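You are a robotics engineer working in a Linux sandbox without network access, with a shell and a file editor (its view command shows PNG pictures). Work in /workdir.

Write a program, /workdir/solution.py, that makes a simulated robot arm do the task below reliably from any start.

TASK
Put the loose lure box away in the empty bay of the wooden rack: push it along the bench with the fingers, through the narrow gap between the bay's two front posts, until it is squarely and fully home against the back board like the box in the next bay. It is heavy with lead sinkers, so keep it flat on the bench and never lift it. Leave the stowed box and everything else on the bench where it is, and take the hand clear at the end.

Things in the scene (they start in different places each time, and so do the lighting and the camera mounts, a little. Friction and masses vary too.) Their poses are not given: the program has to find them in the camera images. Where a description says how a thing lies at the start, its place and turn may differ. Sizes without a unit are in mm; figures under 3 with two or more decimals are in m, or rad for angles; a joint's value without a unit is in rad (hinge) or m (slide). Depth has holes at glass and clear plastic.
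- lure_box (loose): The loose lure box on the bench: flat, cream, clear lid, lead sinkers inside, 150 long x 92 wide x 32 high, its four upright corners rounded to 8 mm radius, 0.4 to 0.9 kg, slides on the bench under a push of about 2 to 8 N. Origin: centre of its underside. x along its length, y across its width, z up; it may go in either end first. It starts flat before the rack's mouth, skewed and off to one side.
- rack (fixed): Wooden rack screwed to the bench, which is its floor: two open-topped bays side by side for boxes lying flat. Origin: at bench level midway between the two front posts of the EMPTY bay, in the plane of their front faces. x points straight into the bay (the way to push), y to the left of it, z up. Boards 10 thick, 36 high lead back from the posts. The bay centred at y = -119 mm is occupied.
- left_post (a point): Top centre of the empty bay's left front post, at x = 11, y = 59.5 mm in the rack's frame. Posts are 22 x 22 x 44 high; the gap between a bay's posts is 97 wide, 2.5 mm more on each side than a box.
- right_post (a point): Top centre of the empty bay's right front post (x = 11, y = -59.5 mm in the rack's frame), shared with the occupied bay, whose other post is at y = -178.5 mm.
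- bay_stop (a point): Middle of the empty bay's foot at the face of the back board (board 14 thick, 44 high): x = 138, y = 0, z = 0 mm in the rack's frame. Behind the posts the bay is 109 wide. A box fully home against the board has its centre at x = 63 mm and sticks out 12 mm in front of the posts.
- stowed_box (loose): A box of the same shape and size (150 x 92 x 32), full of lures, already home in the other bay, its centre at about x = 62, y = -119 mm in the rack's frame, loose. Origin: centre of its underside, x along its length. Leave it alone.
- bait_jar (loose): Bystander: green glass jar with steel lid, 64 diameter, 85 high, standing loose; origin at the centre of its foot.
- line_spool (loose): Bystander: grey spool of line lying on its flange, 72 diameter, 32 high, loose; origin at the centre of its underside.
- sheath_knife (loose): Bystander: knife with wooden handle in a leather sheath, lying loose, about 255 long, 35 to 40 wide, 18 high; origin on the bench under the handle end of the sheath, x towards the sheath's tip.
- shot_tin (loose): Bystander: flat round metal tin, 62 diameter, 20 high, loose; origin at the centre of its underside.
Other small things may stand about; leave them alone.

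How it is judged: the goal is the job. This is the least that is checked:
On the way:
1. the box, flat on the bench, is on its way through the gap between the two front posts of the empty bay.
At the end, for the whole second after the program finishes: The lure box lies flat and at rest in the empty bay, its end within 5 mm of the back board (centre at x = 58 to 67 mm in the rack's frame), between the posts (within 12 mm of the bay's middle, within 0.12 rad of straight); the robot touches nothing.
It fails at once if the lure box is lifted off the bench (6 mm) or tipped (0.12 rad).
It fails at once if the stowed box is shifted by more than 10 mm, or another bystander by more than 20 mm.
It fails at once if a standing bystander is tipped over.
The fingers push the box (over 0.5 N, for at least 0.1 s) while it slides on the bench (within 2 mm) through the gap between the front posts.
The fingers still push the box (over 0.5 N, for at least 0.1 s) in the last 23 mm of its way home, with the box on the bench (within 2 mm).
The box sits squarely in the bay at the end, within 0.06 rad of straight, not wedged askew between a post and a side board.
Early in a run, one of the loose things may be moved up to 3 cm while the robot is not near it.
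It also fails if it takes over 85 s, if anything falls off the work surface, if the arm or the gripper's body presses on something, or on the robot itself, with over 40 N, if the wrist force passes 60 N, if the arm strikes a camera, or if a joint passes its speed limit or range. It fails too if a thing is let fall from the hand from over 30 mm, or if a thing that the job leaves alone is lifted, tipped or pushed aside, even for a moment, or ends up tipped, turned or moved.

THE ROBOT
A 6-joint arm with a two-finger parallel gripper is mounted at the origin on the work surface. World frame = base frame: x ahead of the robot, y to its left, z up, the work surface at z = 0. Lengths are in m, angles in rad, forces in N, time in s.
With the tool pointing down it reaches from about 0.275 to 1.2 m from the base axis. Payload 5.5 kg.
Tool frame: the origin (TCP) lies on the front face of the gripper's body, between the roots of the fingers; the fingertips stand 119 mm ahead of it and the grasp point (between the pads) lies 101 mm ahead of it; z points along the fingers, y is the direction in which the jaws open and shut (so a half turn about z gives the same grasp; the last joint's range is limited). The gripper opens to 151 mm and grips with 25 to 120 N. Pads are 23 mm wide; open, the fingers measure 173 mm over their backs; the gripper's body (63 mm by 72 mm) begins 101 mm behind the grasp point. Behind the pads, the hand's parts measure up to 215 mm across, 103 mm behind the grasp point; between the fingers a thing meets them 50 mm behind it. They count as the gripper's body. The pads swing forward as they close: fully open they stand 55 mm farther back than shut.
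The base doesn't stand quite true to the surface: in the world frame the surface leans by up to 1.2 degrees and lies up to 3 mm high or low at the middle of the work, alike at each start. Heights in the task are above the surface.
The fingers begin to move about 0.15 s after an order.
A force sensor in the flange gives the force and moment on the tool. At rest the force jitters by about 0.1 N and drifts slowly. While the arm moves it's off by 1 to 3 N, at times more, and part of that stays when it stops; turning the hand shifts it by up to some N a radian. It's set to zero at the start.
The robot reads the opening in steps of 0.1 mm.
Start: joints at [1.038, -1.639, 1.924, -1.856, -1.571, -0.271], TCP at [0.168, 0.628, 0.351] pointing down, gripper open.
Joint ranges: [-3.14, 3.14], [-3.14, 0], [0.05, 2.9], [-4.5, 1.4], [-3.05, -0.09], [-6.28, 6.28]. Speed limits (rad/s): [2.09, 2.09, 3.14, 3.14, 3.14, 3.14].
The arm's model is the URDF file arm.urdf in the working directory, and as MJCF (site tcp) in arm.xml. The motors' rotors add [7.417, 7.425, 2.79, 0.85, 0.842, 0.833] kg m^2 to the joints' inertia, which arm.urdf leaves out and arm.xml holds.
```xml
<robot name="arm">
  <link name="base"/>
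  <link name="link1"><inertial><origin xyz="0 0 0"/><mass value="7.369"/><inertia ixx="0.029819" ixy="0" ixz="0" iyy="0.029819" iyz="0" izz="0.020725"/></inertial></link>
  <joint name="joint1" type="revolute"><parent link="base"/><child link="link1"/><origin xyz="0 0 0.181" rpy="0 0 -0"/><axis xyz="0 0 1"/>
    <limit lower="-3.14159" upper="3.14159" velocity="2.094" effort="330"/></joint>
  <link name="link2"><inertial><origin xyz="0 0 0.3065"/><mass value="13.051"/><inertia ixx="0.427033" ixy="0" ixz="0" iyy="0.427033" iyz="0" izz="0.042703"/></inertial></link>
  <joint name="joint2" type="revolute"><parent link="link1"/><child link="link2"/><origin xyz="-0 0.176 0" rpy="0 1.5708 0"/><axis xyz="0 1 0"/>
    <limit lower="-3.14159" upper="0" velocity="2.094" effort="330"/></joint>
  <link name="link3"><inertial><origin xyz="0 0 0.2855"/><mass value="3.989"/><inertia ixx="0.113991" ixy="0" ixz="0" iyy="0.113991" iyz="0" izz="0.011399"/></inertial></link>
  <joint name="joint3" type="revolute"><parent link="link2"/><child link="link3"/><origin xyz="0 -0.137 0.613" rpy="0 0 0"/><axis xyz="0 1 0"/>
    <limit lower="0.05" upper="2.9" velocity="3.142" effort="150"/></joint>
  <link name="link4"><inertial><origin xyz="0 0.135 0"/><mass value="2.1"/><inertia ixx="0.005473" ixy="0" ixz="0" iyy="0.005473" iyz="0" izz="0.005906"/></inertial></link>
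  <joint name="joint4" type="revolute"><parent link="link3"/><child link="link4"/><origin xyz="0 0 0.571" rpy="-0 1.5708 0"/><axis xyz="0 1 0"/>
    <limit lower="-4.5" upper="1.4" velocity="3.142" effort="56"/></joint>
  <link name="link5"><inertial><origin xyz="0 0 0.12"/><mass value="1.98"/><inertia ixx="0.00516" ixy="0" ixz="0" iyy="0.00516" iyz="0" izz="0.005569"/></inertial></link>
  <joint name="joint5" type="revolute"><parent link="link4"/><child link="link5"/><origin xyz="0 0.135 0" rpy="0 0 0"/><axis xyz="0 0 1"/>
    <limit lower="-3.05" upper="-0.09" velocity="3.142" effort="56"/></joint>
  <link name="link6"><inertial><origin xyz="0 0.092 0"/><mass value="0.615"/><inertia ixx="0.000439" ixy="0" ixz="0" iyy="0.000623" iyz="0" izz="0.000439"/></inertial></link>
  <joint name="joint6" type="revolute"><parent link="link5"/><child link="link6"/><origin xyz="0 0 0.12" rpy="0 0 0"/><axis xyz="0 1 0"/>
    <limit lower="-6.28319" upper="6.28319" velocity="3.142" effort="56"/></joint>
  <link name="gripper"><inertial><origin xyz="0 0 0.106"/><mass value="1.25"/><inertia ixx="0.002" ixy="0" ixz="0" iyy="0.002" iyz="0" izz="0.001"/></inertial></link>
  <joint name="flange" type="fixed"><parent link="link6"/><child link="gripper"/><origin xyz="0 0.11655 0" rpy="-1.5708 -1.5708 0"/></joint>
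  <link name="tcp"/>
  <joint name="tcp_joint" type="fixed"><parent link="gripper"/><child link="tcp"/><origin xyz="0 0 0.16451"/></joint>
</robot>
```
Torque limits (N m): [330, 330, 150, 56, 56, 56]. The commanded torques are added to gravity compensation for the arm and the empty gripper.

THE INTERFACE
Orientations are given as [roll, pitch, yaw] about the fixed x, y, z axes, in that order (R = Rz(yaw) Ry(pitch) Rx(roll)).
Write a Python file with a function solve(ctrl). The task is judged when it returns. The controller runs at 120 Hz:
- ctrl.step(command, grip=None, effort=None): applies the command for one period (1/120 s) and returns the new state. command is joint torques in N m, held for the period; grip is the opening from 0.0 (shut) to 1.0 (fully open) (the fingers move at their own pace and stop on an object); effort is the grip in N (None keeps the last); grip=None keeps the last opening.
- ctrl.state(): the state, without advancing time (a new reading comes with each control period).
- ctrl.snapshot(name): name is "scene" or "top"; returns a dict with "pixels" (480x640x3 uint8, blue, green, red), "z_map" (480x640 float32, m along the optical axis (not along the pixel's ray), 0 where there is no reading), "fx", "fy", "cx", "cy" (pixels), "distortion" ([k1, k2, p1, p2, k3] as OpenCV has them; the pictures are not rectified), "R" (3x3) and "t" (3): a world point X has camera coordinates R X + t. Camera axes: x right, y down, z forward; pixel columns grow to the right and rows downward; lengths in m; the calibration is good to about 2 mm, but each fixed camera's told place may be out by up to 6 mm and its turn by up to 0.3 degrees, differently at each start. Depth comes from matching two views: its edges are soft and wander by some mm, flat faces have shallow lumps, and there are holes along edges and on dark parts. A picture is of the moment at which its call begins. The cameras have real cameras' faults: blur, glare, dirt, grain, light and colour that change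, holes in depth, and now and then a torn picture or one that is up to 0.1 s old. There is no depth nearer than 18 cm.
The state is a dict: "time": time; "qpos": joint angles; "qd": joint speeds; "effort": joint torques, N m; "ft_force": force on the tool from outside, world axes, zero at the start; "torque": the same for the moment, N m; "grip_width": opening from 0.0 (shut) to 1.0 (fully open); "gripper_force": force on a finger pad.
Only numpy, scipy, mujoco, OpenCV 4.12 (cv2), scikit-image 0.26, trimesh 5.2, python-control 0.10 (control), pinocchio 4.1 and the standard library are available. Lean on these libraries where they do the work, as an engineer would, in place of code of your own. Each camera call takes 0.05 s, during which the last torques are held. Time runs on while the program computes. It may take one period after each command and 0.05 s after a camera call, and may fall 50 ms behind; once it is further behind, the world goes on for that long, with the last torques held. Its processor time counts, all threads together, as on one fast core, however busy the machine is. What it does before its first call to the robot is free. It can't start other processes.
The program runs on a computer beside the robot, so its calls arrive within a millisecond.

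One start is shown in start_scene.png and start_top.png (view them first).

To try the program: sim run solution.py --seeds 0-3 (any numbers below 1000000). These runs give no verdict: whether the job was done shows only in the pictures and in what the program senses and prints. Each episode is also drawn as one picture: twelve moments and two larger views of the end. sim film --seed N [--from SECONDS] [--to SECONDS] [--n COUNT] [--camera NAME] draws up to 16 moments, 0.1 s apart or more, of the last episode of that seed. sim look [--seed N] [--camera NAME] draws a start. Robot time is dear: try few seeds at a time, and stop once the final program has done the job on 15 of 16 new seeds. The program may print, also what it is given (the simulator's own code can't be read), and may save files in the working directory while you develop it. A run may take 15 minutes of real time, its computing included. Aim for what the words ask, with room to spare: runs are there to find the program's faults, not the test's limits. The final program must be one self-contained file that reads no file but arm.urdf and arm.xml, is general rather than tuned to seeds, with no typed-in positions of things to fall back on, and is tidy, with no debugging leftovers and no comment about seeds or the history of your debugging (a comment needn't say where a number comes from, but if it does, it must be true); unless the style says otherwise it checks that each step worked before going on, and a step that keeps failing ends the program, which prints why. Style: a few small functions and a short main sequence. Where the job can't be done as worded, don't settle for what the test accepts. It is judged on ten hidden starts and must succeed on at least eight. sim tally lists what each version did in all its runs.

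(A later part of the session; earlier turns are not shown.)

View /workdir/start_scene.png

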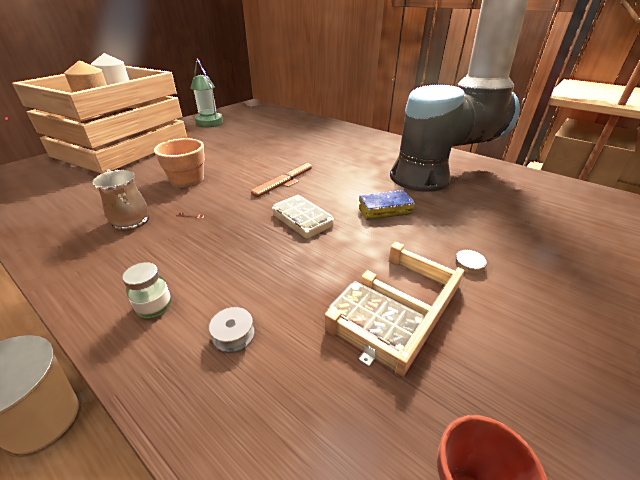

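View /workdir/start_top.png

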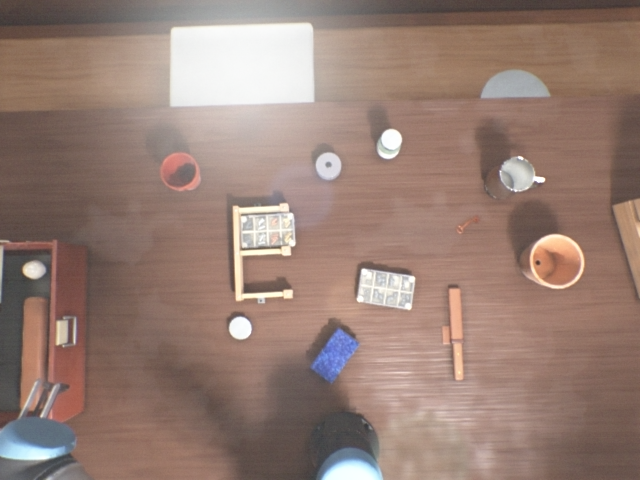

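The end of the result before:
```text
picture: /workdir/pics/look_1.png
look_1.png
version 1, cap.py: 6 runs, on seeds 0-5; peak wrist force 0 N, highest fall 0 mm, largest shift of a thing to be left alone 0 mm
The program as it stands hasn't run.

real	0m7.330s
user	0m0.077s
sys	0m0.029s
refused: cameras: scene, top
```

```bash
cd /workdir; for s in $(seq 7 29); do sim look --seed $s --camera top >/dev/null; done; python3 -c "
import cv2,numpy as np
I=[cv2.imread('pics/look_%d.png'%i) for i in range(1,25)]
print(I[0].shape)
I=[cv2.resize(i,(640,480))[100:400,150:530] for i in I]
cv2.imwrite('t.png',np.vstack([np.hstack(I[k:k+5]+[0*I[0]]*(5-len(I[k:k+5]))) for k in range(0,24,5)]))"
```

View /workdir/t.png

```text
(480, 640, 3)
[ WARN:0@0.052] global loadsave.cpp:275 findDecoder imread_('pics/look_2.png'): can't open/read file: check file path/integrity
Traceback (most recent call last):
  File "<string>", line 5, in <module>
    I=[cv2.resize(i,(640,480))[100:400,150:530] for i in I]
       ~~~~~~~~~~^^^^^^^^^^^^^
cv2.error: OpenCV(4.12.0) /io/opencv/modules/imgproc/src/resize.cpp:4208: error: (-215:Assertion failed) !ssize.empty() in function 'resize'
```

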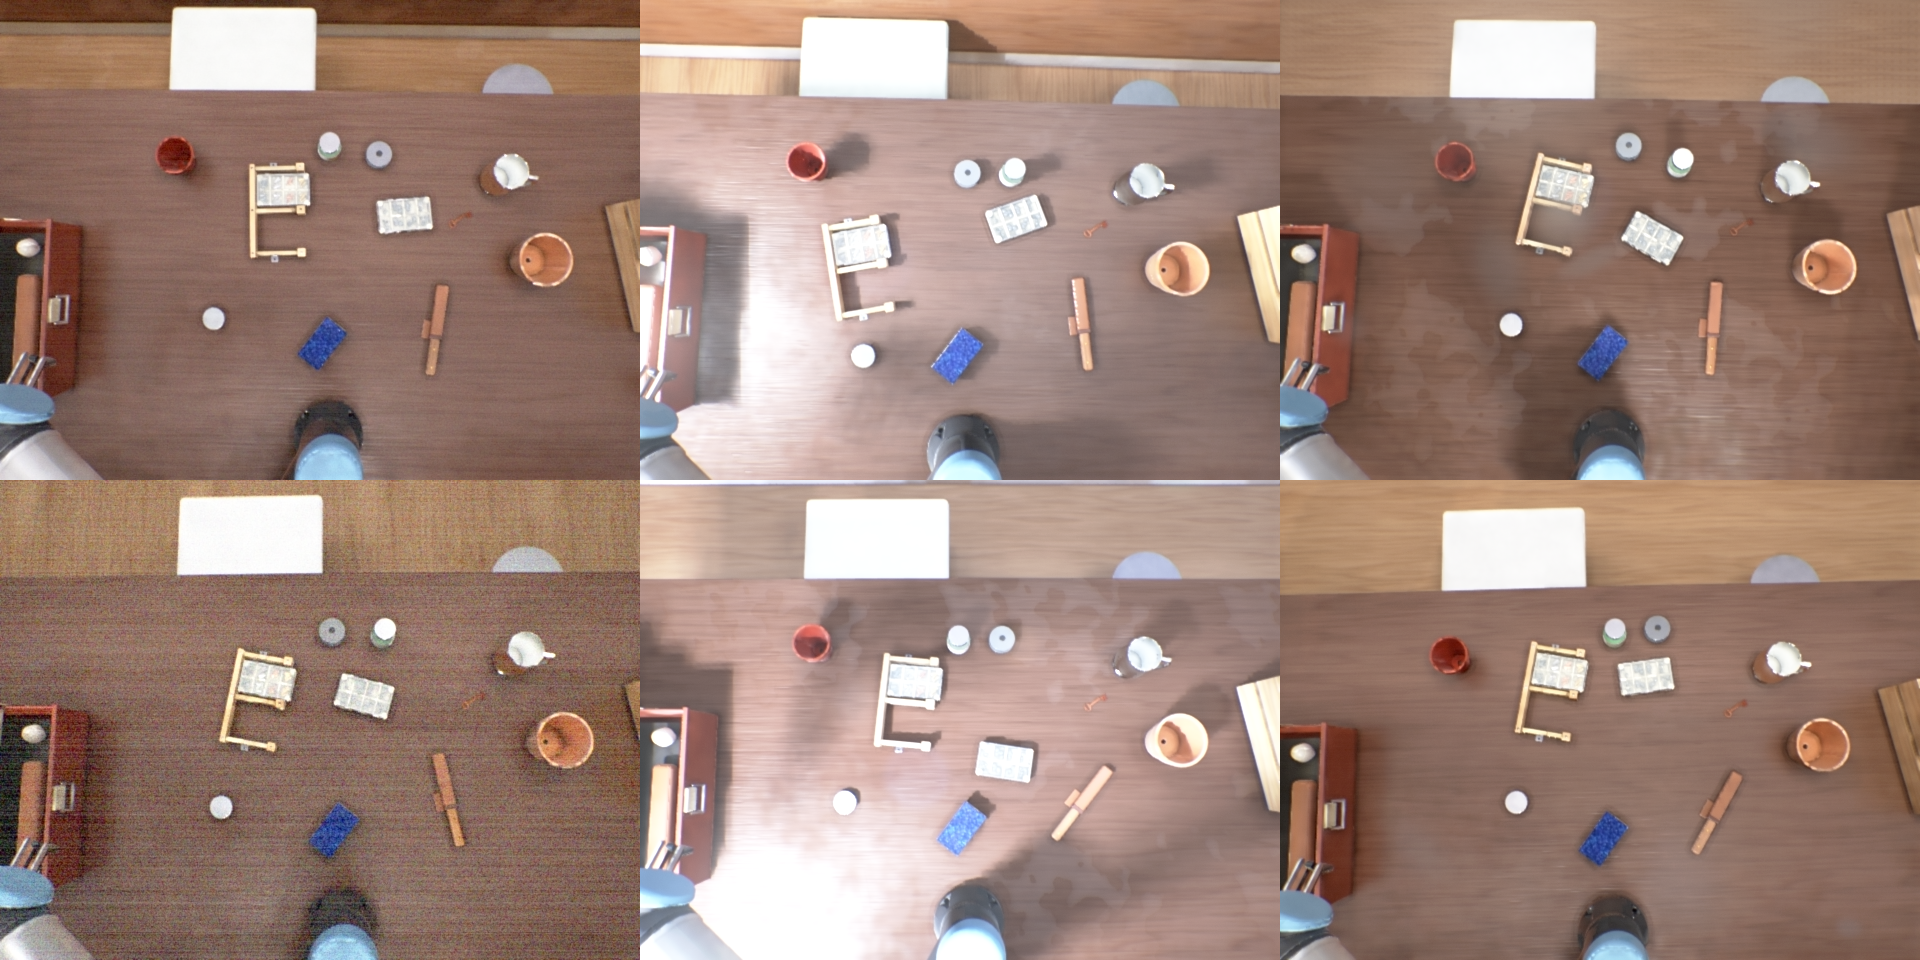

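```bash
cd /workdir; ls pics; python3 -c "
import cv2,numpy as np,glob,os
I=[cv2.imread(f) for f in sorted(glob.glob('pics/look_*'),key=os.path.getmtime)]
print(len(I))
I=[cv2.resize(i,(640,480))[100:400,150:530] for i in I]
cv2.imwrite('t.png',np.vstack([np.hstack(I[k:k+5]+[0*I[0]]*(5-len(I[k:k+5]))) for k in range(0,len(I),5)]))"
```

View /workdir/t.png

```text
look_1.png
look_10.png
look_11.png
look_12.png
look_13.png
look_14.png
look_15.png
look_16.png
look_17.png
look_18.png
look_19.png
look_20.png
look_21.png
look_22.png
look_23.png
look_24.png
look_25.png
look_3.png
look_4.png
look_5.png
look_6.png
look_7.png
look_8.png
look_9.png
24
```

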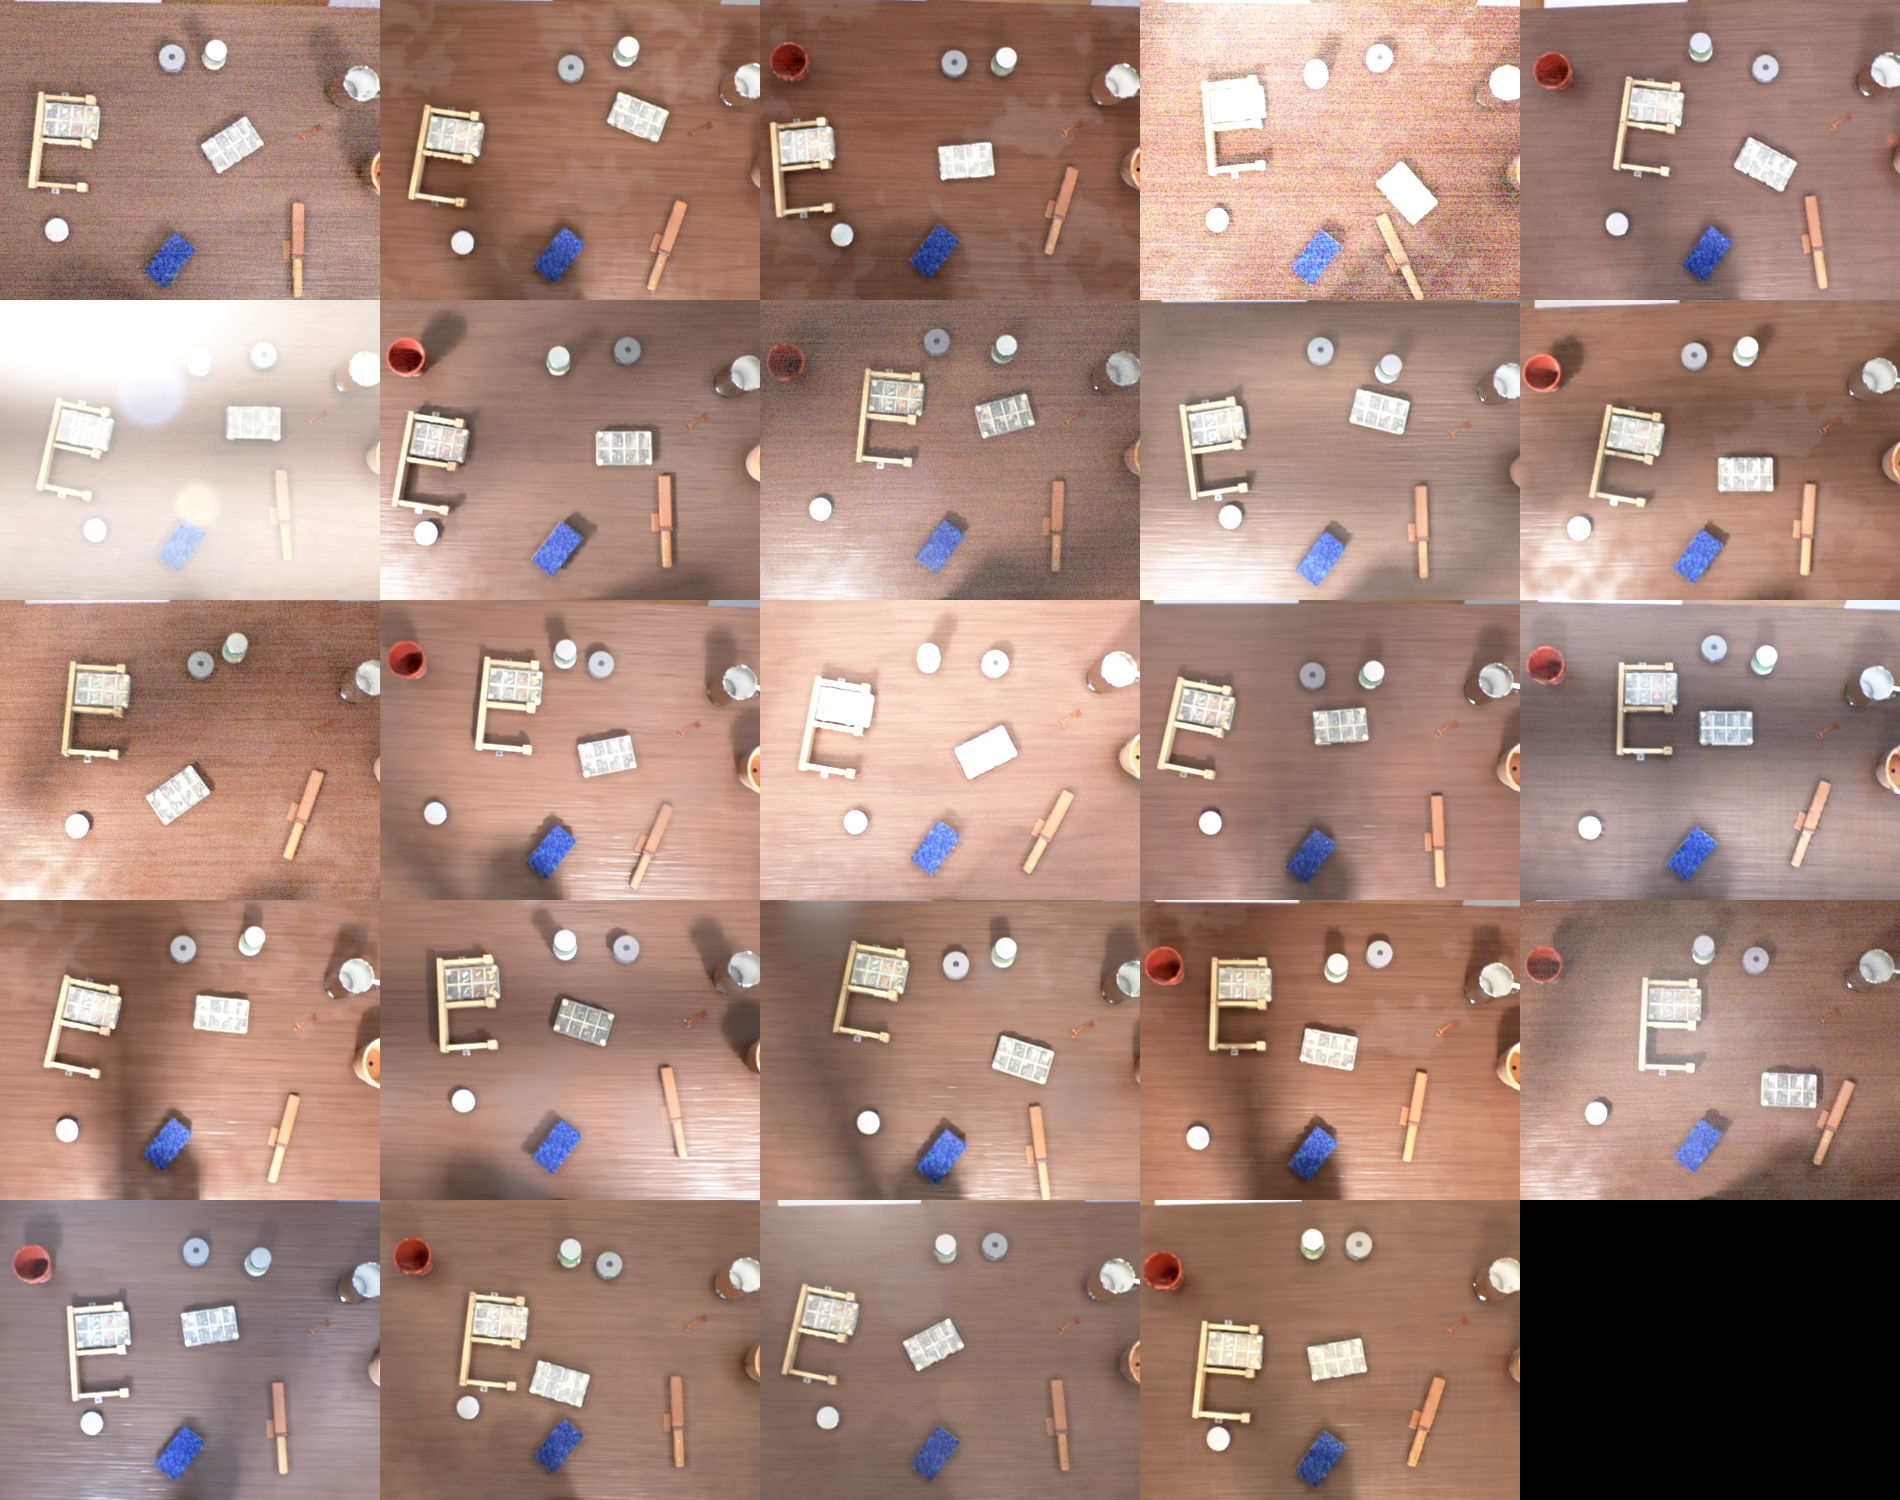

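```bash
cd /workdir; cat > arm_part.py <<'E'
import cv2
import mujoco
import numpy as np
DT=1/120
class Arm:
    """Computed-torque servo for the downward-pointing hand; a hand pose is (x, y, z, yaw) of the TCP."""

    def __init__(self, ctrl):
        self.ctrl = ctrl
        self.model = mujoco.MjModel.from_xml_path("arm.xml")
        self.model.opt.gravity[:] = 0
        self.data = mujoco.MjData(self.model)
        self.state = ctrl.state()
        self.q, self.qd, self.trim = np.array(self.state["qpos"]), np.zeros(6), np.zeros(6)
        self.grip = None
        p, R, _ = self.kinematics(self.q)
        self.pose = np.r_[p, np.arctan2(R[1, 0], R[0, 0])]
        self.log=[]

    def kinematics(self, q):
        self.data.qpos[:] = q
        mujoco.mj_kinematics(self.model, self.data)
        mujoco.mj_comPos(self.model, self.data)
        J = np.zeros((6, 6))
        mujoco.mj_jacSite(self.model, self.data, J[:3], J[3:], 0)
        return self.data.site_xpos[0].copy(), self.data.site_xmat[0].reshape(3, 3).copy(), J

    def servo(self, pose):
        c, s = np.cos(pose[3]), np.sin(pose[3])
        goal = np.array([[c, s, 0], [s, -c, 0], [0, 0, -1]])
        q = self.q.copy()
        for _ in range(2):
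            p, R, J = self.kinematics(q)
            q += np.linalg.solve(J, np.r_[pose[:3] - p, np.cross(R.T, goal.T).sum(0) / 2])
        qd = (q - self.q) / DT
        error = self.q - self.state["qpos"]
        self.trim = self.trim+ KI * error * DT
        self.data.qpos[:], self.data.qvel[:] = self.state["qpos"], qd
        self.data.qacc[:] = (np.clip((qd - self.qd) / DT, -15, 15) + KP * error
                             + KD * ((qd + self.qd) / 2 - self.state["qd"]) + self.trim)
        mujoco.mj_inverse(self.model, self.data)
        self.q, self.qd, self.pose = q, qd, np.array(pose)
        tau=self.data.qfrc_inverse.copy()
        self.state = self.ctrl.step(tau, grip=self.grip)
        st=self.state
        self.log.append(np.r_[st['time'],pose,self.kinematics(st['qpos'])[0],st['ft_force'],st['torque'],q,st['qpos'],qd,tau,st['grip_width']])

    def move(self, goal, T, stop=None):
        a=self.pose.copy(); n=int(T/DT)
        for i in range(1,n+1):
            u=i/n; self.servo(a+(np.array(goal)-a)*u**3*(10-15*u+6*u*u))
            if stop and stop(): return True
KP,KD,KI=900,50,4000
E
cat arm_part.py > exp1.py; cat >> exp1.py <<'E'
import pickle
def solve(ctrl):
    a=Arm(ctrl); print(a.pose); out={'pics':[],'top':[]}
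    y0=a.pose[3]
    def snap(tag):
        a.move(a.pose,.3)
        out['pics'].append((tag,a.pose.copy(),a.state['grip_width'],ctrl.snapshot('scene'))); a.state=ctrl.state()
    out['top'].append(ctrl.snapshot('top'))
    yaw=0.77+np.pi*round((y0-0.77)/np.pi)
    a.grip=.28
    a.move([.70,.15,.36,yaw],2); snap('a')
    a.grip=.53; a.move(a.pose,.7); snap('b')
    a.move([.70,.15,.36,yaw-np.pi/2*np.sign(yaw-y0)],1.5); snap('c')
    a.move([.27,-.36,.34,yaw],2.5); a.move(a.pose,.3)
    out['top'].append(ctrl.snapshot('top'))
    a.move([.40,-.14,.25,yaw],1.2)
    for g in (.53,.28):
        a.grip=g
        a.move([.40,-.14,.14,yaw],1.0); a.move(a.pose,.3)
        f0=a.state['ft_force'][2]
        while a.state['ft_force'][2]-f0<3 and a.pose[2]>.07: a.servo(a.pose-[0,0,.012*DT,0])
        print(g,a.state['grip_width'],a.pose,a.kinematics(a.state['qpos'])[0])
        a.move(a.pose+[0,0,.02,0],.5)
    a.move(a.pose+[.03,.06,0,0],1.5)
    a.move(a.pose+[0,0,.1,0],1)
    out['log']=np.array(a.log)
    pickle.dump(out,open('data/exp1.pkl','wb'))
E
sim run exp1.py --seeds 0
cat > v3.py <<'E'
import pickle,numpy as np,cv2
np.set_printoptions(precision=2,suppress=True,linewidth=200)
d=pickle.load(open('data/exp1.pkl','rb'));L=d['log']
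for l in L[::24]: print('%.2f'%l[0],(l[5:8]-l[1:4])*1e3,l[8:11],(l[14:20]-l[20:26])*1e3,l[26:32],l[32:38])
I=[p[3]['pixels'] for p in d['pics']]+[d['top'][1]['pixels']]
cv2.imwrite('t.png',cv2.resize(np.vstack([np.hstack(I[:2]),np.hstack(I[2:])]),None,fx=1.5,fy=1.5))
E
python3 v3.py; python3 -c "import matplotlib"
```

View /workdir/t.png

```text
seed 0: ran (21.77 s)
  peaks (forces smoothed over 0.04 s; joint_speed as a share of its limit): {'wrist_N': 9.78, 'joint_speed': 0.62}
  printed:
    [0.16802245 0.62744881 0.34977719 1.30904322]
    0.53 0.5296485411140583 [ 0.4   -0.14   0.106  0.77 ] [ 0.40004005 -0.14007074  0.10604182]
    0.28 0.2798143236074271 [ 0.4    -0.14    0.1138  0.77  ] [ 0.39999396 -0.14002236  0.11378936]
seed 0 drawn, picture: /workdir/pics/film_7_0.png
1 run
0.06 [0.07 0.09 0.07] [0.61 5.03 2.69] [ 0.06 -0.5   0.77 -1.15 -0.08 -0.08] [-0.   -0.08  0.12 -0.24  0.   -0.  ] [  15.82 -133.23   71.84  -15.47    0.22   -0.08]
0.26 [-0.06  0.04  0.  ] [-1.35  1.67 -0.18] [-0.12 -0.04  0.03  0.03  0.02  0.01] [-0.14 -0.07  0.06  0.01 -0.   -0.07] [-12.82  -6.29   2.6    0.22  -0.23  -0.62]
0.46 [-0.01  0.01 -0.  ] [-1.47  1.29 -0.  ] [-0.04 -0.03  0.03 -0.03  0.02 -0.05] [-0.46 -0.2   0.17  0.03 -0.   -0.25] [-19.68  -5.5    1.53   0.15  -0.31  -1.  ]
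0.66 [-0.06  0.04  0.  ] [-1.61  1.84 -0.24] [-0.17 -0.03  0.02  0.02  0.1   0.  ] [-0.82 -0.25  0.2   0.05 -0.   -0.46] [-22.39   2.8   -0.12   0.04  -0.33  -1.14]
0.86 [-0.    0.03  0.02] [ 1.   -1.17 -0.15] [-0.05 -0.03  0.06 -0.02  0.   -0.11] [-1.09 -0.13  0.09  0.04 -0.   -0.63] [-14.72  10.81  -2.87  -0.23  -0.17  -0.65]
1.06 [-0.03  0.   -0.07] [ 0.99  0.63 -0.25] [-0.03 -0.05 -0.06 -0.   -0.01  0.01] [-1.1   0.13 -0.12 -0.01 -0.   -0.6 ] [-1.25 13.9  -3.78 -0.26 -0.11  0.21]
1.26 [-0.04 -0.04 -0.02] [ 2.37 -1.15  0.11] [ 0.06  0.08 -0.1  -0.01 -0.03  0.02] [-0.86  0.35 -0.31 -0.04 -0.   -0.39] [ 9.21  6.69 -2.97  0.03  0.14  0.75]
1.46 [-0.03 -0.04 -0.04] [ 3.68 -2.42 -0.93] [ 0.08  0.04 -0.1   0.02 -0.03  0.14] [-0.54  0.38 -0.36 -0.01 -0.   -0.19] [12.17 -3.46  0.57  0.18  0.21  0.71]
1.66 [ 0.03 -0.09  0.02] [ 4.41 -2.28  0.32] [ 0.15  0.    0.03 -0.05 -0.05  0.06] [-0.27  0.25 -0.26  0.01 -0.   -0.07] [11.89 -9.11  3.01  0.35  0.3   0.25]
1.86 [-0.02 -0.06  0.02] [ 4.33 -2.91 -0.28] [ 0.1   0.05 -0.01 -0.07 -0.03  0.11] [-0.08  0.08 -0.09  0.01 -0.   -0.02] [ 8.59 -9.8   2.35  0.12  0.2   0.2 ]
2.06 [0.01 0.   0.03] [ 3.01 -0.92 -0.29] [ 0.02  0.04  0.    0.04 -0.06  0.08] [-0. -0. -0.  0.  0.  0.] [ 0.09  0.45 -0.32 -0.06  0.06 -0.03]
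2.26 [ 0.03 -0.04  0.01] [ 3.21 -0.96 -0.59] [ 0.03 -0.03  0.06 -0.03  0.06 -0.01] [0. 0. 0. 0. 0. 0.] [-1.64 -0.94  0.08 -0.02 -0.14 -0.04]
2.51 [0.01 0.06 0.04] [ 2.73 -1.06 -0.43] [-0.07  0.01  0.05  0.   -0.03  0.01] [0. 0. 0. 0. 0. 0.] [-0.18  0.52  0.58  0.04  0.03  0.1 ]
2.71 [ 0.04 -0.02  0.03] [ 3.01 -1.1  -0.11] [ 0.01 -0.01  0.05  0.04  0.02 -0.02] [-0.  0.  0.  0.  0. -0.] [ 1.03  1.07  0.44  0.15 -0.07 -0.02]
2.91 [ 0.01 -0.05 -0.01] [ 2.97 -1.41 -0.42] [ 0.05 -0.01 -0.01  0.01  0.04 -0.05] [0. 0. 0. 0. 0. 0.] [-1.19  1.21 -0.07  0.12  0.    0.03]
3.11 [-0.    0.01  0.  ] [ 3.33 -0.76 -0.41] [ 0.    0.    0.   -0.02 -0.04  0.02] [-0.  0.  0.  0.  0.  0.] [-0.58 -0.22  0.22 -0.1  -0.19  0.02]
3.31 [-0.02  0.03 -0.01] [ 3.23 -1.29 -0.82] [-0.    0.02 -0.03 -0.01 -0.09 -0.05] [0. 0. 0. 0. 0. 0.] [ 0.51  1.17  0.91  0.17  0.02 -0.04]
3.56 [-0.01 -0.01  0.01] [ 2.83 -1.21 -0.05] [-0.01  0.02 -0.01 -0.01  0.06 -0.11] [ 0.    0.   -0.    0.   -0.   -0.13] [-0.35 -0.06 -0.85 -0.26 -0.08 -1.97]
3.76 [0.   0.06 0.01] [ 2.8  -1.04  0.06] [-0.06 -0.02  0.03 -0.03 -0.06 -0.14] [ 0.    0.   -0.    0.   -0.   -0.82] [-2.02  0.11  0.16 -0.08 -0.06 -3.82]
3.96 [-0.   -0.02 -0.  ] [ 0.89 -0.03 -0.21] [ 0.01  0.   -0.   -0.01  0.05 -0.34] [ 0.    0.   -0.    0.   -0.   -1.56] [ 0.36  1.16  0.7   0.08  0.07 -3.37]
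4.16 [0.   0.03 0.01] [-1.24 -1.1  -0.39] [-0.05 -0.01  0.04 -0.04  0.   -0.25] [ 0.    0.   -0.    0.   -0.   -1.95] [-0.04  1.46  0.67 -0.05 -0.   -1.65]
4.36 [ 0.01 -0.02  0.  ] [-3.78 -0.21 -0.56] [ 0.03  0.    0.01 -0.    0.02 -0.16] [ 0.   0.   0.  -0.  -0.  -1.8] [-0.71 -2.27 -0.01 -0.07  0.    0.69]
4.56 [0.01 0.02 0.03] [-5.16 -0.52 -0.47] [-0.03  0.02  0.02  0.01 -0.    0.19] [ 0.   -0.    0.   -0.   -0.   -1.19] [ 1.4   0.91  0.45 -0.05  0.06  2.4 ]
4.76 [0.02 0.06 0.02] [-6.33 -2.37 -0.53] [-0.07 -0.    0.04  0.03 -0.03  0.23] [ 0.  -0.   0.  -0.  -0.  -0.4] [ 0.79 -1.35 -0.1   0.03  0.06  2.66]
4.96 [ 0.    0.02 -0.03] [-6.58 -1.84 -0.55] [-0.06 -0.05 -0.    0.01  0.08  0.24] [-0. -0.  0. -0.  0.  0.] [-1.19  0.6  -0.04 -0.06  0.09 -0.04]
5.16 [-0.   -0.    0.02] [-6.7  -2.27 -0.34] [ 0.    0.02  0.02 -0.02  0.01  0.1 ] [-0.  0.  0.  0. -0.  0.] [ 0.26 -0.9  -0.12 -0.07 -0.03 -0.  ]
5.41 [ 0.01 -0.02  0.01] [-6.31 -1.36 -0.43] [0.02 0.   0.01 0.02 0.03 0.03] [-0.01 -0.02  0.02 -0.    0.    0.02] [-3.11 -2.28  1.24  0.11 -0.05  0.12]
5.61 [-0.03  0.02 -0.05] [-5.41 -0.53  0.38] [-0.04 -0.02 -0.04 -0.03  0.04 -0.  ] [-0.11 -0.12  0.13 -0.01  0.    0.11] [-6.66 -7.88  2.64  0.19 -0.15  0.5 ]
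5.81 [ 0.    0.01 -0.03] [-4.78 -0.27  0.01] [-0.07 -0.07  0.04 -0.05  0.13  0.04] [-0.25 -0.27  0.27 -0.01  0.    0.23] [ -9.39 -10.31   3.29   0.12  -0.11   0.52]
6.01 [ 0.02 -0.02  0.02] [-4.27  0.67  0.64] [ 0.02 -0.    0.04  0.03  0.02  0.11] [-0.45 -0.41  0.39  0.02  0.    0.32] [-10.02  -8.83   2.63   0.28  -0.1    0.39]
6.21 [-0.02  0.04 -0.03] [-4.61 -0.33  0.45] [-0.08 -0.   -0.05  0.02  0.01  0.02] [-0.68 -0.51  0.44  0.08  0.    0.32] [-14.79  -4.74   1.22   0.49  -0.14  -0.04]
6.41 [ 0.    0.05 -0.02] [-2.91  0.76 -0.24] [-0.09 -0.01 -0.02  0.01  0.01 -0.02] [-0.93 -0.53  0.39  0.14  0.    0.22] [-15.46   1.89   0.6    0.41  -0.12  -0.38]
6.61 [ 0.01  0.01 -0.03] [-1.87  0.09 -0.27] [-0.06 -0.07  0.01 -0.02  0.04 -0.03] [-1.1  -0.43  0.28  0.15  0.    0.07] [-9.85  7.13 -1.55 -0.12  0.17 -0.42]
6.81 [-0.01 -0.   -0.02] [ 0.57 -1.2  -0.02] [ 0.    0.   -0.04  0.02  0.03 -0.03] [-1.09 -0.23  0.15  0.09 -0.   -0.01] [-1.47 10.99 -1.66 -0.3  -0.   -0.11]
7.01 [-0.05  0.   -0.03] [ 0.98 -1.28  0.41] [ 0.04  0.03 -0.06 -0.01  0.09 -0.03] [-0.88 -0.04  0.04  0.    0.    0.01] [ 8.24  4.71 -1.08 -0.21  0.17  0.18]
7.21 [-0.02 -0.02 -0.01] [ 1.47 -1.32  0.11] [ 0.09  0.02 -0.02  0.01 -0.02  0.02] [-0.57  0.06 -0.01 -0.04  0.    0.05] [10.83  0.55  0.08  0.07  0.26  0.13]
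7.41 [-0.    0.02  0.01] [ 1.9  -1.48  0.09] [ 0.05  0.05  0.   -0.08 -0.1   0.03] [-0.29  0.06 -0.02 -0.04  0.    0.05] [10.13 -1.07  0.93  0.22  0.13 -0.1 ]
7.61 [-0.04  0.01 -0.01] [ 2.94 -1.4  -0.33] [ 0.1   0.07 -0.06 -0.   -0.01  0.  ] [-0.08  0.02 -0.01 -0.01  0.    0.02] [ 6.11 -0.77  0.64  0.16  0.1  -0.06]
7.81 [-0.02 -0.03  0.04] [ 3.52 -1.13 -0.32] [ 0.1   0.03  0.03 -0.   -0.04 -0.02] [ 0. -0.  0.  0.  0.  0.] [0.2  0.65 0.61 0.01 0.05 0.04]
8.01 [-0.01  0.02 -0.03] [ 3.5  -1.12  0.01] [ 0.05  0.01 -0.04 -0.03 -0.06  0.04] [ 0.  0.  0. -0.  0.  0.] [-0.54  0.58 -0.2  -0.   -0.05  0.06]
8.26 [-0.01  0.    0.04] [ 2.82 -2.69  0.43] [ 0.02  0.05  0.03 -0.04 -0.01  0.01] [ 0.07 -0.03  0.04 -0.01  0.    0.07] [13.04 -5.98  3.79  0.04  0.27  1.03]
8.46 [-0.02  0.02 -0.01] [ 1.81 -2.98  0.89] [ 0.02  0.05 -0.04 -0.   -0.    0.03] [ 0.42 -0.13  0.21 -0.08  0.    0.42] [20.43 -5.84  4.69 -0.13  0.16  1.89]
8.66 [-0.02 -0.02  0.05] [ 2.59 -4.19 -0.7 ] [ 0.08  0.08  0.03 -0.03 -0.02  0.2 ] [ 0.8  -0.1   0.29 -0.19  0.    0.8 ] [17.39  7.11  1.18 -0.49  0.14  1.67]
8.86 [0.01 0.   0.02] [ 2.89 -1.   -1.46] [ 0.04  0.02  0.03 -0.06 -0.08  0.05] [ 0.9   0.08  0.21 -0.28  0.    0.9 ] [-2.86  9.6  -1.6  -0.31 -0.18 -0.03]
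9.06 [-0.04  0.01 -0.08] [ 2.92 -0.33 -0.45] [ 0.03 -0.04 -0.1   0.01  0.02 -0.04] [ 0.55  0.13  0.08 -0.21  0.    0.55] [-19.43  -1.05  -3.6    0.17  -0.18  -1.75]
9.26 [ 0.03 -0.01  0.01] [ 3.41 -0.65 -0.09] [-0.08 -0.05  0.01  0.11  0.06 -0.13] [ 0.09  0.03  0.01 -0.04  0.    0.09] [-13.01  -3.71  -1.52   0.39  -0.26  -1.34]
9.46 [0.05 0.06 0.04] [ 3.06 -1.89  1.3 ] [-0.15  0.04  0.02  0.06 -0.05 -0.19] [-0.    0.02  0.04 -0.07 -0.    0.  ] [ 0.45  4.86  3.37 -0.86 -0.09 -0.04]
9.66 [-0.04  0.06 -0.03] [ 3.56 -2.47  1.71] [-0.06 -0.   -0.01 -0.19  0.04 -0.08] [ 0.    0.14  0.21 -0.35  0.   -0.  ] [ 0.32  9.93  5.44 -0.99 -0.02 -0.08]
9.86 [-0.03  0.04 -0.04] [ 2.27 -1.62  0.01] [ 0.    0.   -0.05 -0.06 -0.04 -0.04] [-0.    0.25  0.28 -0.53  0.   -0.  ] [-0.62  4.2  -0.12 -0.53 -0.04  0.01]
10.06 [ 0.   -0.    0.01] [ 3.66 -0.32 -0.84] [-0.01 -0.    0.03 -0.03  0.01 -0.07] [ 0.    0.22  0.18 -0.4  -0.    0.  ] [-0.   -5.81 -3.51  0.68 -0.1  -0.06]
10.26 [ 0.03 -0.01 -0.01] [ 2.78 -1.44 -0.88] [-0.01 -0.07  0.03  0.06 -0.01 -0.03] [ 0.    0.04  0.03 -0.07  0.    0.  ] [-0.5  -7.67 -2.81  0.87 -0.06 -0.05]
10.46 [ 0.02 -0.   -0.01] [ 3.32 -1.77  0.47] [ 0.   -0.05 -0.01  0.1  -0.04  0.04] [ 0. -0.  0.  0.  0.  0.] [ 0.72 -0.76 -0.49  0.08 -0.07  0.01]
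10.66 [ 0.02 -0.02  0.06] [ 2.43 -1.3   2.37] [ 0.01  0.08  0.05 -0.02  0.01  0.01] [-0.    0.02  0.01 -0.03  0.   -0.  ] [-2.31 33.79 11.07 -3.53 -0.04 -0.06]
10.86 [-0.02  0.01 -0.02] [ 3.08 -1.63  0.44] [ 0.01  0.   -0.02 -0.03  0.03  0.01] [-0.    0.02  0.01 -0.03  0.   -0.  ] [-0.18 -1.29 -0.71 -0.15  0.13 -0.02]
11.06 [ 0.   -0.01  0.  ] [ 3.31 -1.48  0.02] [ 0.01 -0.02  0.02 -0.01  0.02 -0.01] [-0.    0.02  0.01 -0.04  0.    0.  ] [-0.67 -0.4  -0.23  0.01  0.04  0.07]
11.26 [ 0.   -0.02  0.  ] [ 2.63 -1.91  0.28] [ 0.   -0.02  0.02  0.03  0.05  0.01] [ 0.    0.02  0.01 -0.04 -0.    0.  ] [ 1.06  1.    0.35  0.    0.03 -0.01]
11.46 [-0.02  0.05 -0.04] [ 3.35 -1.57  0.06] [-0.06 -0.02 -0.05 -0.   -0.    0.04] [ 0.    0.02  0.01 -0.04  0.    0.  ] [-0.31  1.43 -0.1  -0.09  0.   -0.04]
11.66 [ 0.01 -0.    0.03] [ 3.14 -1.52  0.56] [ 0.02  0.06  0.02 -0.03 -0.04  0.01] [-0.    0.02  0.01 -0.04 -0.    0.  ] [-0.27  1.31  0.44 -0.02 -0.07 -0.04]
11.86 [-0.01  0.01  0.01] [ 3.05 -1.36  0.18] [-0.01  0.05 -0.01 -0.02 -0.   -0.04] [ 0.    0.02  0.01 -0.04 -0.    0.  ] [ 0.11  1.41 -0.41 -0.01 -0.07 -0.11]
12.06 [-0.01  0.04 -0.01] [ 3.37 -1.07 -0.1 ] [-0.02  0.05 -0.06  0.01 -0.04  0.01] [ 0.    0.02  0.01 -0.04  0.   -0.  ] [ 0.29  1.29  0.57  0.08 -0.04 -0.02]
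12.26 [ 0.02 -0.02  0.01] [ 3.21 -1.12  0.06] [ 0.   -0.04  0.04  0.   -0.01 -0.02] [ 0.    0.02  0.01 -0.04  0.    0.  ] [ 0.88 -1.04  0.76  0.1  -0.01 -0.09]
12.46 [0.05 0.01 0.04] [ 2.77 -1.11  0.32] [-0.08  0.01  0.06 -0.   -0.03  0.03] [ 0.    0.02  0.01 -0.04  0.    0.  ] [-0.8   0.85  0.99  0.08  0.07  0.06]
12.66 [-0.01  0.01 -0.  ] [ 3.5  -1.11  0.53] [-0.01  0.01 -0.01 -0.01  0.01 -0.04] [-0.    0.02  0.01 -0.04  0.    0.  ] [-0.21  0.76 -0.08 -0.08 -0.05 -0.01]
12.86 [-0.    0.   -0.03] [ 3.24 -1.58  0.06] [ 0.02 -0.07 -0.   -0.   -0.03 -0.03] [-0.    0.02  0.01 -0.04  0.    0.  ] [-0.4   1.4  -0.09  0.05 -0.15  0.04]
13.06 [ 0.01 -0.   -0.01] [ 3.47 -1.36  0.33] [-0.01 -0.05  0.02  0.    0.01 -0.04] [ 0.    0.02  0.01 -0.04 -0.   -0.  ] [-0.75  0.83  0.49  0.11 -0.07  0.01]
13.26 [ 0.01 -0.02  0.01] [ 3.34 -1.54  0.2 ] [ 0.03 -0.01  0.04 -0.04 -0.01 -0.01] [-0.    0.02  0.01 -0.04  0.    0.  ] [ 0.07 -0.87  0.46  0.03 -0.13  0.  ]
13.46 [ 0.   -0.    0.01] [ 2.68 -1.32  0.37] [-0.02  0.    0.02 -0.01  0.03 -0.02] [ 0.    0.02  0.01 -0.04 -0.    0.  ] [-0.17 -0.21 -0.79 -0.12  0.05  0.04]
13.66 [-0.01 -0.02 -0.  ] [ 3.12 -1.98 -0.76] [ 0.05 -0.   -0.01  0.02 -0.   -0.  ] [-0.   -0.12 -0.07  0.19  0.   -0.  ] [ 1.17 -7.42 -2.84  0.73  0.05 -0.1 ]
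13.86 [ 0.03 -0.01  0.03] [ 2.65 -1.62  0.94] [-0.03 -0.    0.06 -0.01 -0.01  0.06] [-0.   -0.08 -0.05  0.13  0.    0.  ] [ 0.06  9.39  3.28 -0.85 -0.06  0.08]
14.06 [-0.   -0.04  0.02] [ 2.79 -1.04 -0.27] [ 0.05 -0.01  0.04 -0.03  0.05  0.  ] [-0.   -0.   -0.    0.01  0.   -0.  ] [-0.93 -0.42 -1.09  0.02 -0.04 -0.05]
14.26 [-0.01  0.02 -0.01] [ 2.93 -1.43 -0.66] [ 0.   -0.   -0.   -0.07 -0.05 -0.  ] [ 0.   -0.03 -0.02  0.05  0.    0.  ] [-0.58 -1.6  -0.13  0.28 -0.08 -0.  ]
14.46 [ 0.04 -0.05  0.06] [ 3.13 -1.76 -0.53] [-0.    0.02  0.09  0.03  0.03 -0.04] [-0.   -0.05 -0.03  0.08  0.   -0.  ] [ 0.25  0.56  0.36  0.19 -0.08  0.08]
14.66 [-0.01  0.05 -0.02] [ 2.78 -1.57 -0.51] [-0.05  0.   -0.03 -0.03 -0.04 -0.01] [-0.   -0.04 -0.02  0.06  0.   -0.  ] [-0.52  1.78 -0.49 -0.18  0.02 -0.08]
14.86 [-0.01 -0.02 -0.  ] [ 2.98 -1.58 -0.4 ] [ 0.05 -0.01  0.01 -0.04  0.01  0.02] [ 0.   -0.01 -0.01  0.02  0.    0.  ] [-0.99  1.39  0.55 -0.07  0.05  0.02]
15.06 [ 0.01 -0.01  0.04] [ 2.97 -1.04 -0.66] [-0.    0.04  0.04 -0.03  0.   -0.01] [-0. -0.  0.  0. -0.  0.] [ 1.41  0.77  0.36  0.06  0.   -0.02]
15.26 [-0.01  0.04 -0.03] [ 3.04 -1.55 -0.27] [-0.04  0.01 -0.06  0.04 -0.   -0.02] [ 0.  0.  0.  0. -0.  0.] [ 0.41 -1.26 -0.43 -0.13  0.03  0.04]
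15.46 [-0.01  0.01 -0.01] [ 3.12 -1.38 -0.04] [-0.03 -0.02  0.01 -0.03  0.04  0.01] [ 0.    0.02  0.01 -0.03  0.    0.  ] [ 1.93 -1.45  0.16 -0.09  0.12  0.04]
15.66 [ 0.02  0.01 -0.  ] [ 3.76 -1.55 -0.57] [-0.01 -0.01 -0.01  0.06 -0.05  0.01] [-0.    0.02  0.01 -0.04  0.   -0.  ] [ 0.37 -1.37 -0.16 -0.14 -0.17 -0.05]
15.86 [-0.04  0.02 -0.04] [ 2.94 -1.31 -0.15] [ 0.03 -0.02 -0.06 -0.02  0.   -0.02] [ 0.    0.02  0.01 -0.04  0.    0.  ] [ 1.25 -0.55 -0.57 -0.04  0.05  0.03]
16.06 [-0.01  0.01 -0.  ] [ 3.41 -1.29 -0.01] [-0.    0.    0.01 -0.07  0.01 -0.09] [-0.    0.02  0.01 -0.04 -0.   -0.  ] [ 0.55 -0.21  0.43  0.   -0.05 -0.01]
16.26 [ 0.01 -0.    0.01] [ 3.22 -1.19  0.23] [ 0.    0.01  0.01  0.01 -0.03  0.01] [ 0.    0.02  0.01 -0.04  0.    0.  ] [-0.69 -0.39 -0.96 -0.13  0.09 -0.05]
16.46 [-0.01  0.01 -0.01] [ 3.04 -1.72  0.42] [-0.01  0.   -0.04  0.05  0.01  0.  ] [-0.    0.02  0.01 -0.04  0.   -0.  ] [ 0.46  1.01  0.22  0.07  0.11 -0.12]
16.66 [ 0.01 -0.    0.  ] [ 3.   -1.41  0.27] [-0.04 -0.03  0.02  0.02  0.03  0.06] [-0.    0.02  0.01 -0.04  0.   -0.  ] [ 1.39 -0.2   0.19 -0.1   0.03  0.03]
16.86 [ 0.    0.02 -0.01] [ 3.29 -1.5   0.14] [-0.02  0.   -0.01 -0.01 -0.03 -0.04] [ 0.    0.02  0.01 -0.04  0.    0.  ] [ 0.19 -0.28  0.19  0.03  0.06 -0.06]
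17.06 [ 0.01  0.   -0.  ] [ 3.41 -1.41  0.69] [-0.02 -0.04  0.04 -0.04  0.    0.05] [-0.    0.02  0.01 -0.04  0.   -0.  ] [-0.73  0.28  0.13 -0.05  0.05 -0.06]
17.26 [ 0.05 -0.05  0.06] [ 3.21 -1.52  0.52] [ 0.02  0.02  0.1   0.01 -0.02  0.  ] [-0.    0.02  0.01 -0.04  0.    0.  ] [ 0.71  0.36  0.64  0.09  0.07 -0.05]
17.46 [-0.    0.02 -0.03] [ 2.94 -1.71  0.01] [-0.02 -0.06 -0.01 -0.01 -0.03  0.01] [-0.    0.02  0.01 -0.04 -0.    0.  ] [ 0.32 -0.22  0.12 -0.01 -0.02  0.07]
17.66 [-0.05  0.07 -0.07] [ 2.52 -0.88 -0.9 ] [ 0.    0.01 -0.12 -0.03 -0.06  0.  ] [ 0.   -0.13 -0.07  0.2  -0.    0.  ] [ 0.92 -6.53 -1.46  0.75 -0.01 -0.01]
17.86 [ 0.05 -0.    0.02] [ 3.26 -1.    0.06] [-0.03 -0.03  0.05  0.04 -0.06 -0.04] [-0.   -0.06 -0.04  0.11  0.    0.  ] [-0.75  8.75  3.39 -0.74  0.15 -0.05]
18.06 [-0.02  0.01 -0.01] [ 3.31 -1.56 -0.5 ] [ 0.01  0.01 -0.02 -0.03  0.02  0.05] [ 0.01  0.   -0.   -0.    0.    0.01] [ 1.85 -0.99 -0.   -0.09  0.05  0.15]
18.26 [0.   0.02 0.01] [ 2.61 -2.21 -0.24] [-0.01  0.03  0.01 -0.08 -0.05  0.01] [ 0.08  0.01 -0.01 -0.    0.    0.08] [ 4.68  1.65 -0.21 -0.01  0.05  0.37]
18.46 [ 0.   -0.03  0.01] [ 2.88 -2.04  0.18] [0.04 0.01 0.   0.02 0.01 0.04] [ 0.16  0.03 -0.01 -0.01  0.    0.16] [ 3.42  0.77 -0.36 -0.02  0.04  0.42]
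18.66 [0.01 0.   0.02] [ 3.18 -1.51 -0.57] [-0.    0.05  0.    0.01 -0.03 -0.05] [ 0.21  0.04 -0.02 -0.02  0.    0.21] [ 1.93  2.67  0.8   0.12 -0.06  0.25]
18.86 [-0.03 -0.   -0.  ] [ 3.35 -0.94  0.13] [ 0.04  0.05 -0.04 -0.03  0.01  0.03] [ 0.19  0.04 -0.03 -0.02  0.    0.19] [-0.82  0.8  -0.79 -0.09 -0.    0.01]
19.06 [ 0.01 -0.02  0.03] [ 3.18 -1.75  0.28] [ 0.02  0.03  0.03 -0.01 -0.01  0.03] [ 0.13  0.03 -0.02 -0.01  0.    0.13] [-3.28 -0.88 -0.16 -0.02 -0.02 -0.27]
19.26 [ 0.01 -0.02  0.01] [ 2.73 -1.07 -0.14] [-0.   -0.02  0.03  0.01  0.03 -0.01] [ 0.05  0.01 -0.01 -0.    0.    0.05] [-3.61  0.73 -0.37 -0.08  0.05 -0.29]
19.46 [ 0.01 -0.01 -0.01] [ 2.77 -1.58  0.13] [ 0.02 -0.04  0.01  0.02 -0.01 -0.04] [ 0.  0. -0. -0.  0.  0.] [ 0.12  0.8   0.41  0.01 -0.01 -0.08]
19.66 [ 0.03  0.02 -0.  ] [ 2.69 -0.7  -0.95] [-0.07 -0.05  0.03  0.03 -0.04  0.04] [ 0.   -0.12 -0.08  0.2   0.    0.  ] [  0.21 -11.15  -4.21   0.96   0.16   0.1 ]
19.86 [ 0.03 -0.03  0.03] [ 2.79 -1.88 -1.41] [-0.01  0.02  0.02  0.11  0.05  0.01] [ 0.   -0.25 -0.21  0.46 -0.    0.  ] [ 0.88 -4.56 -2.34  0.84 -0.03  0.07]
20.06 [ 0.   -0.05 -0.01] [ 3.34 -1.38 -0.89] [ 0.02 -0.07  0.02  0.05  0.1   0.02] [-0.   -0.21 -0.23  0.44  0.   -0.  ] [-1.49  3.81  1.01 -0.28  0.1   0.07]
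20.26 [-0.04  0.05 -0.03] [ 3.34 -1.3   0.89] [-0.01  0.06 -0.07 -0.07 -0.06 -0.02] [-0.   -0.08 -0.12  0.2   0.   -0.  ] [-1.05  8.89  4.47 -0.76 -0.02  0.09]
20.46 [0.01 0.02 0.03] [ 3.52 -1.62 -0.08] [-0.03  0.03  0.04 -0.03 -0.03  0.03] [ 0. -0. -0.  0.  0.  0.] [-0.67 -0.77  0.66 -0.15  0.03 -0.01]
```

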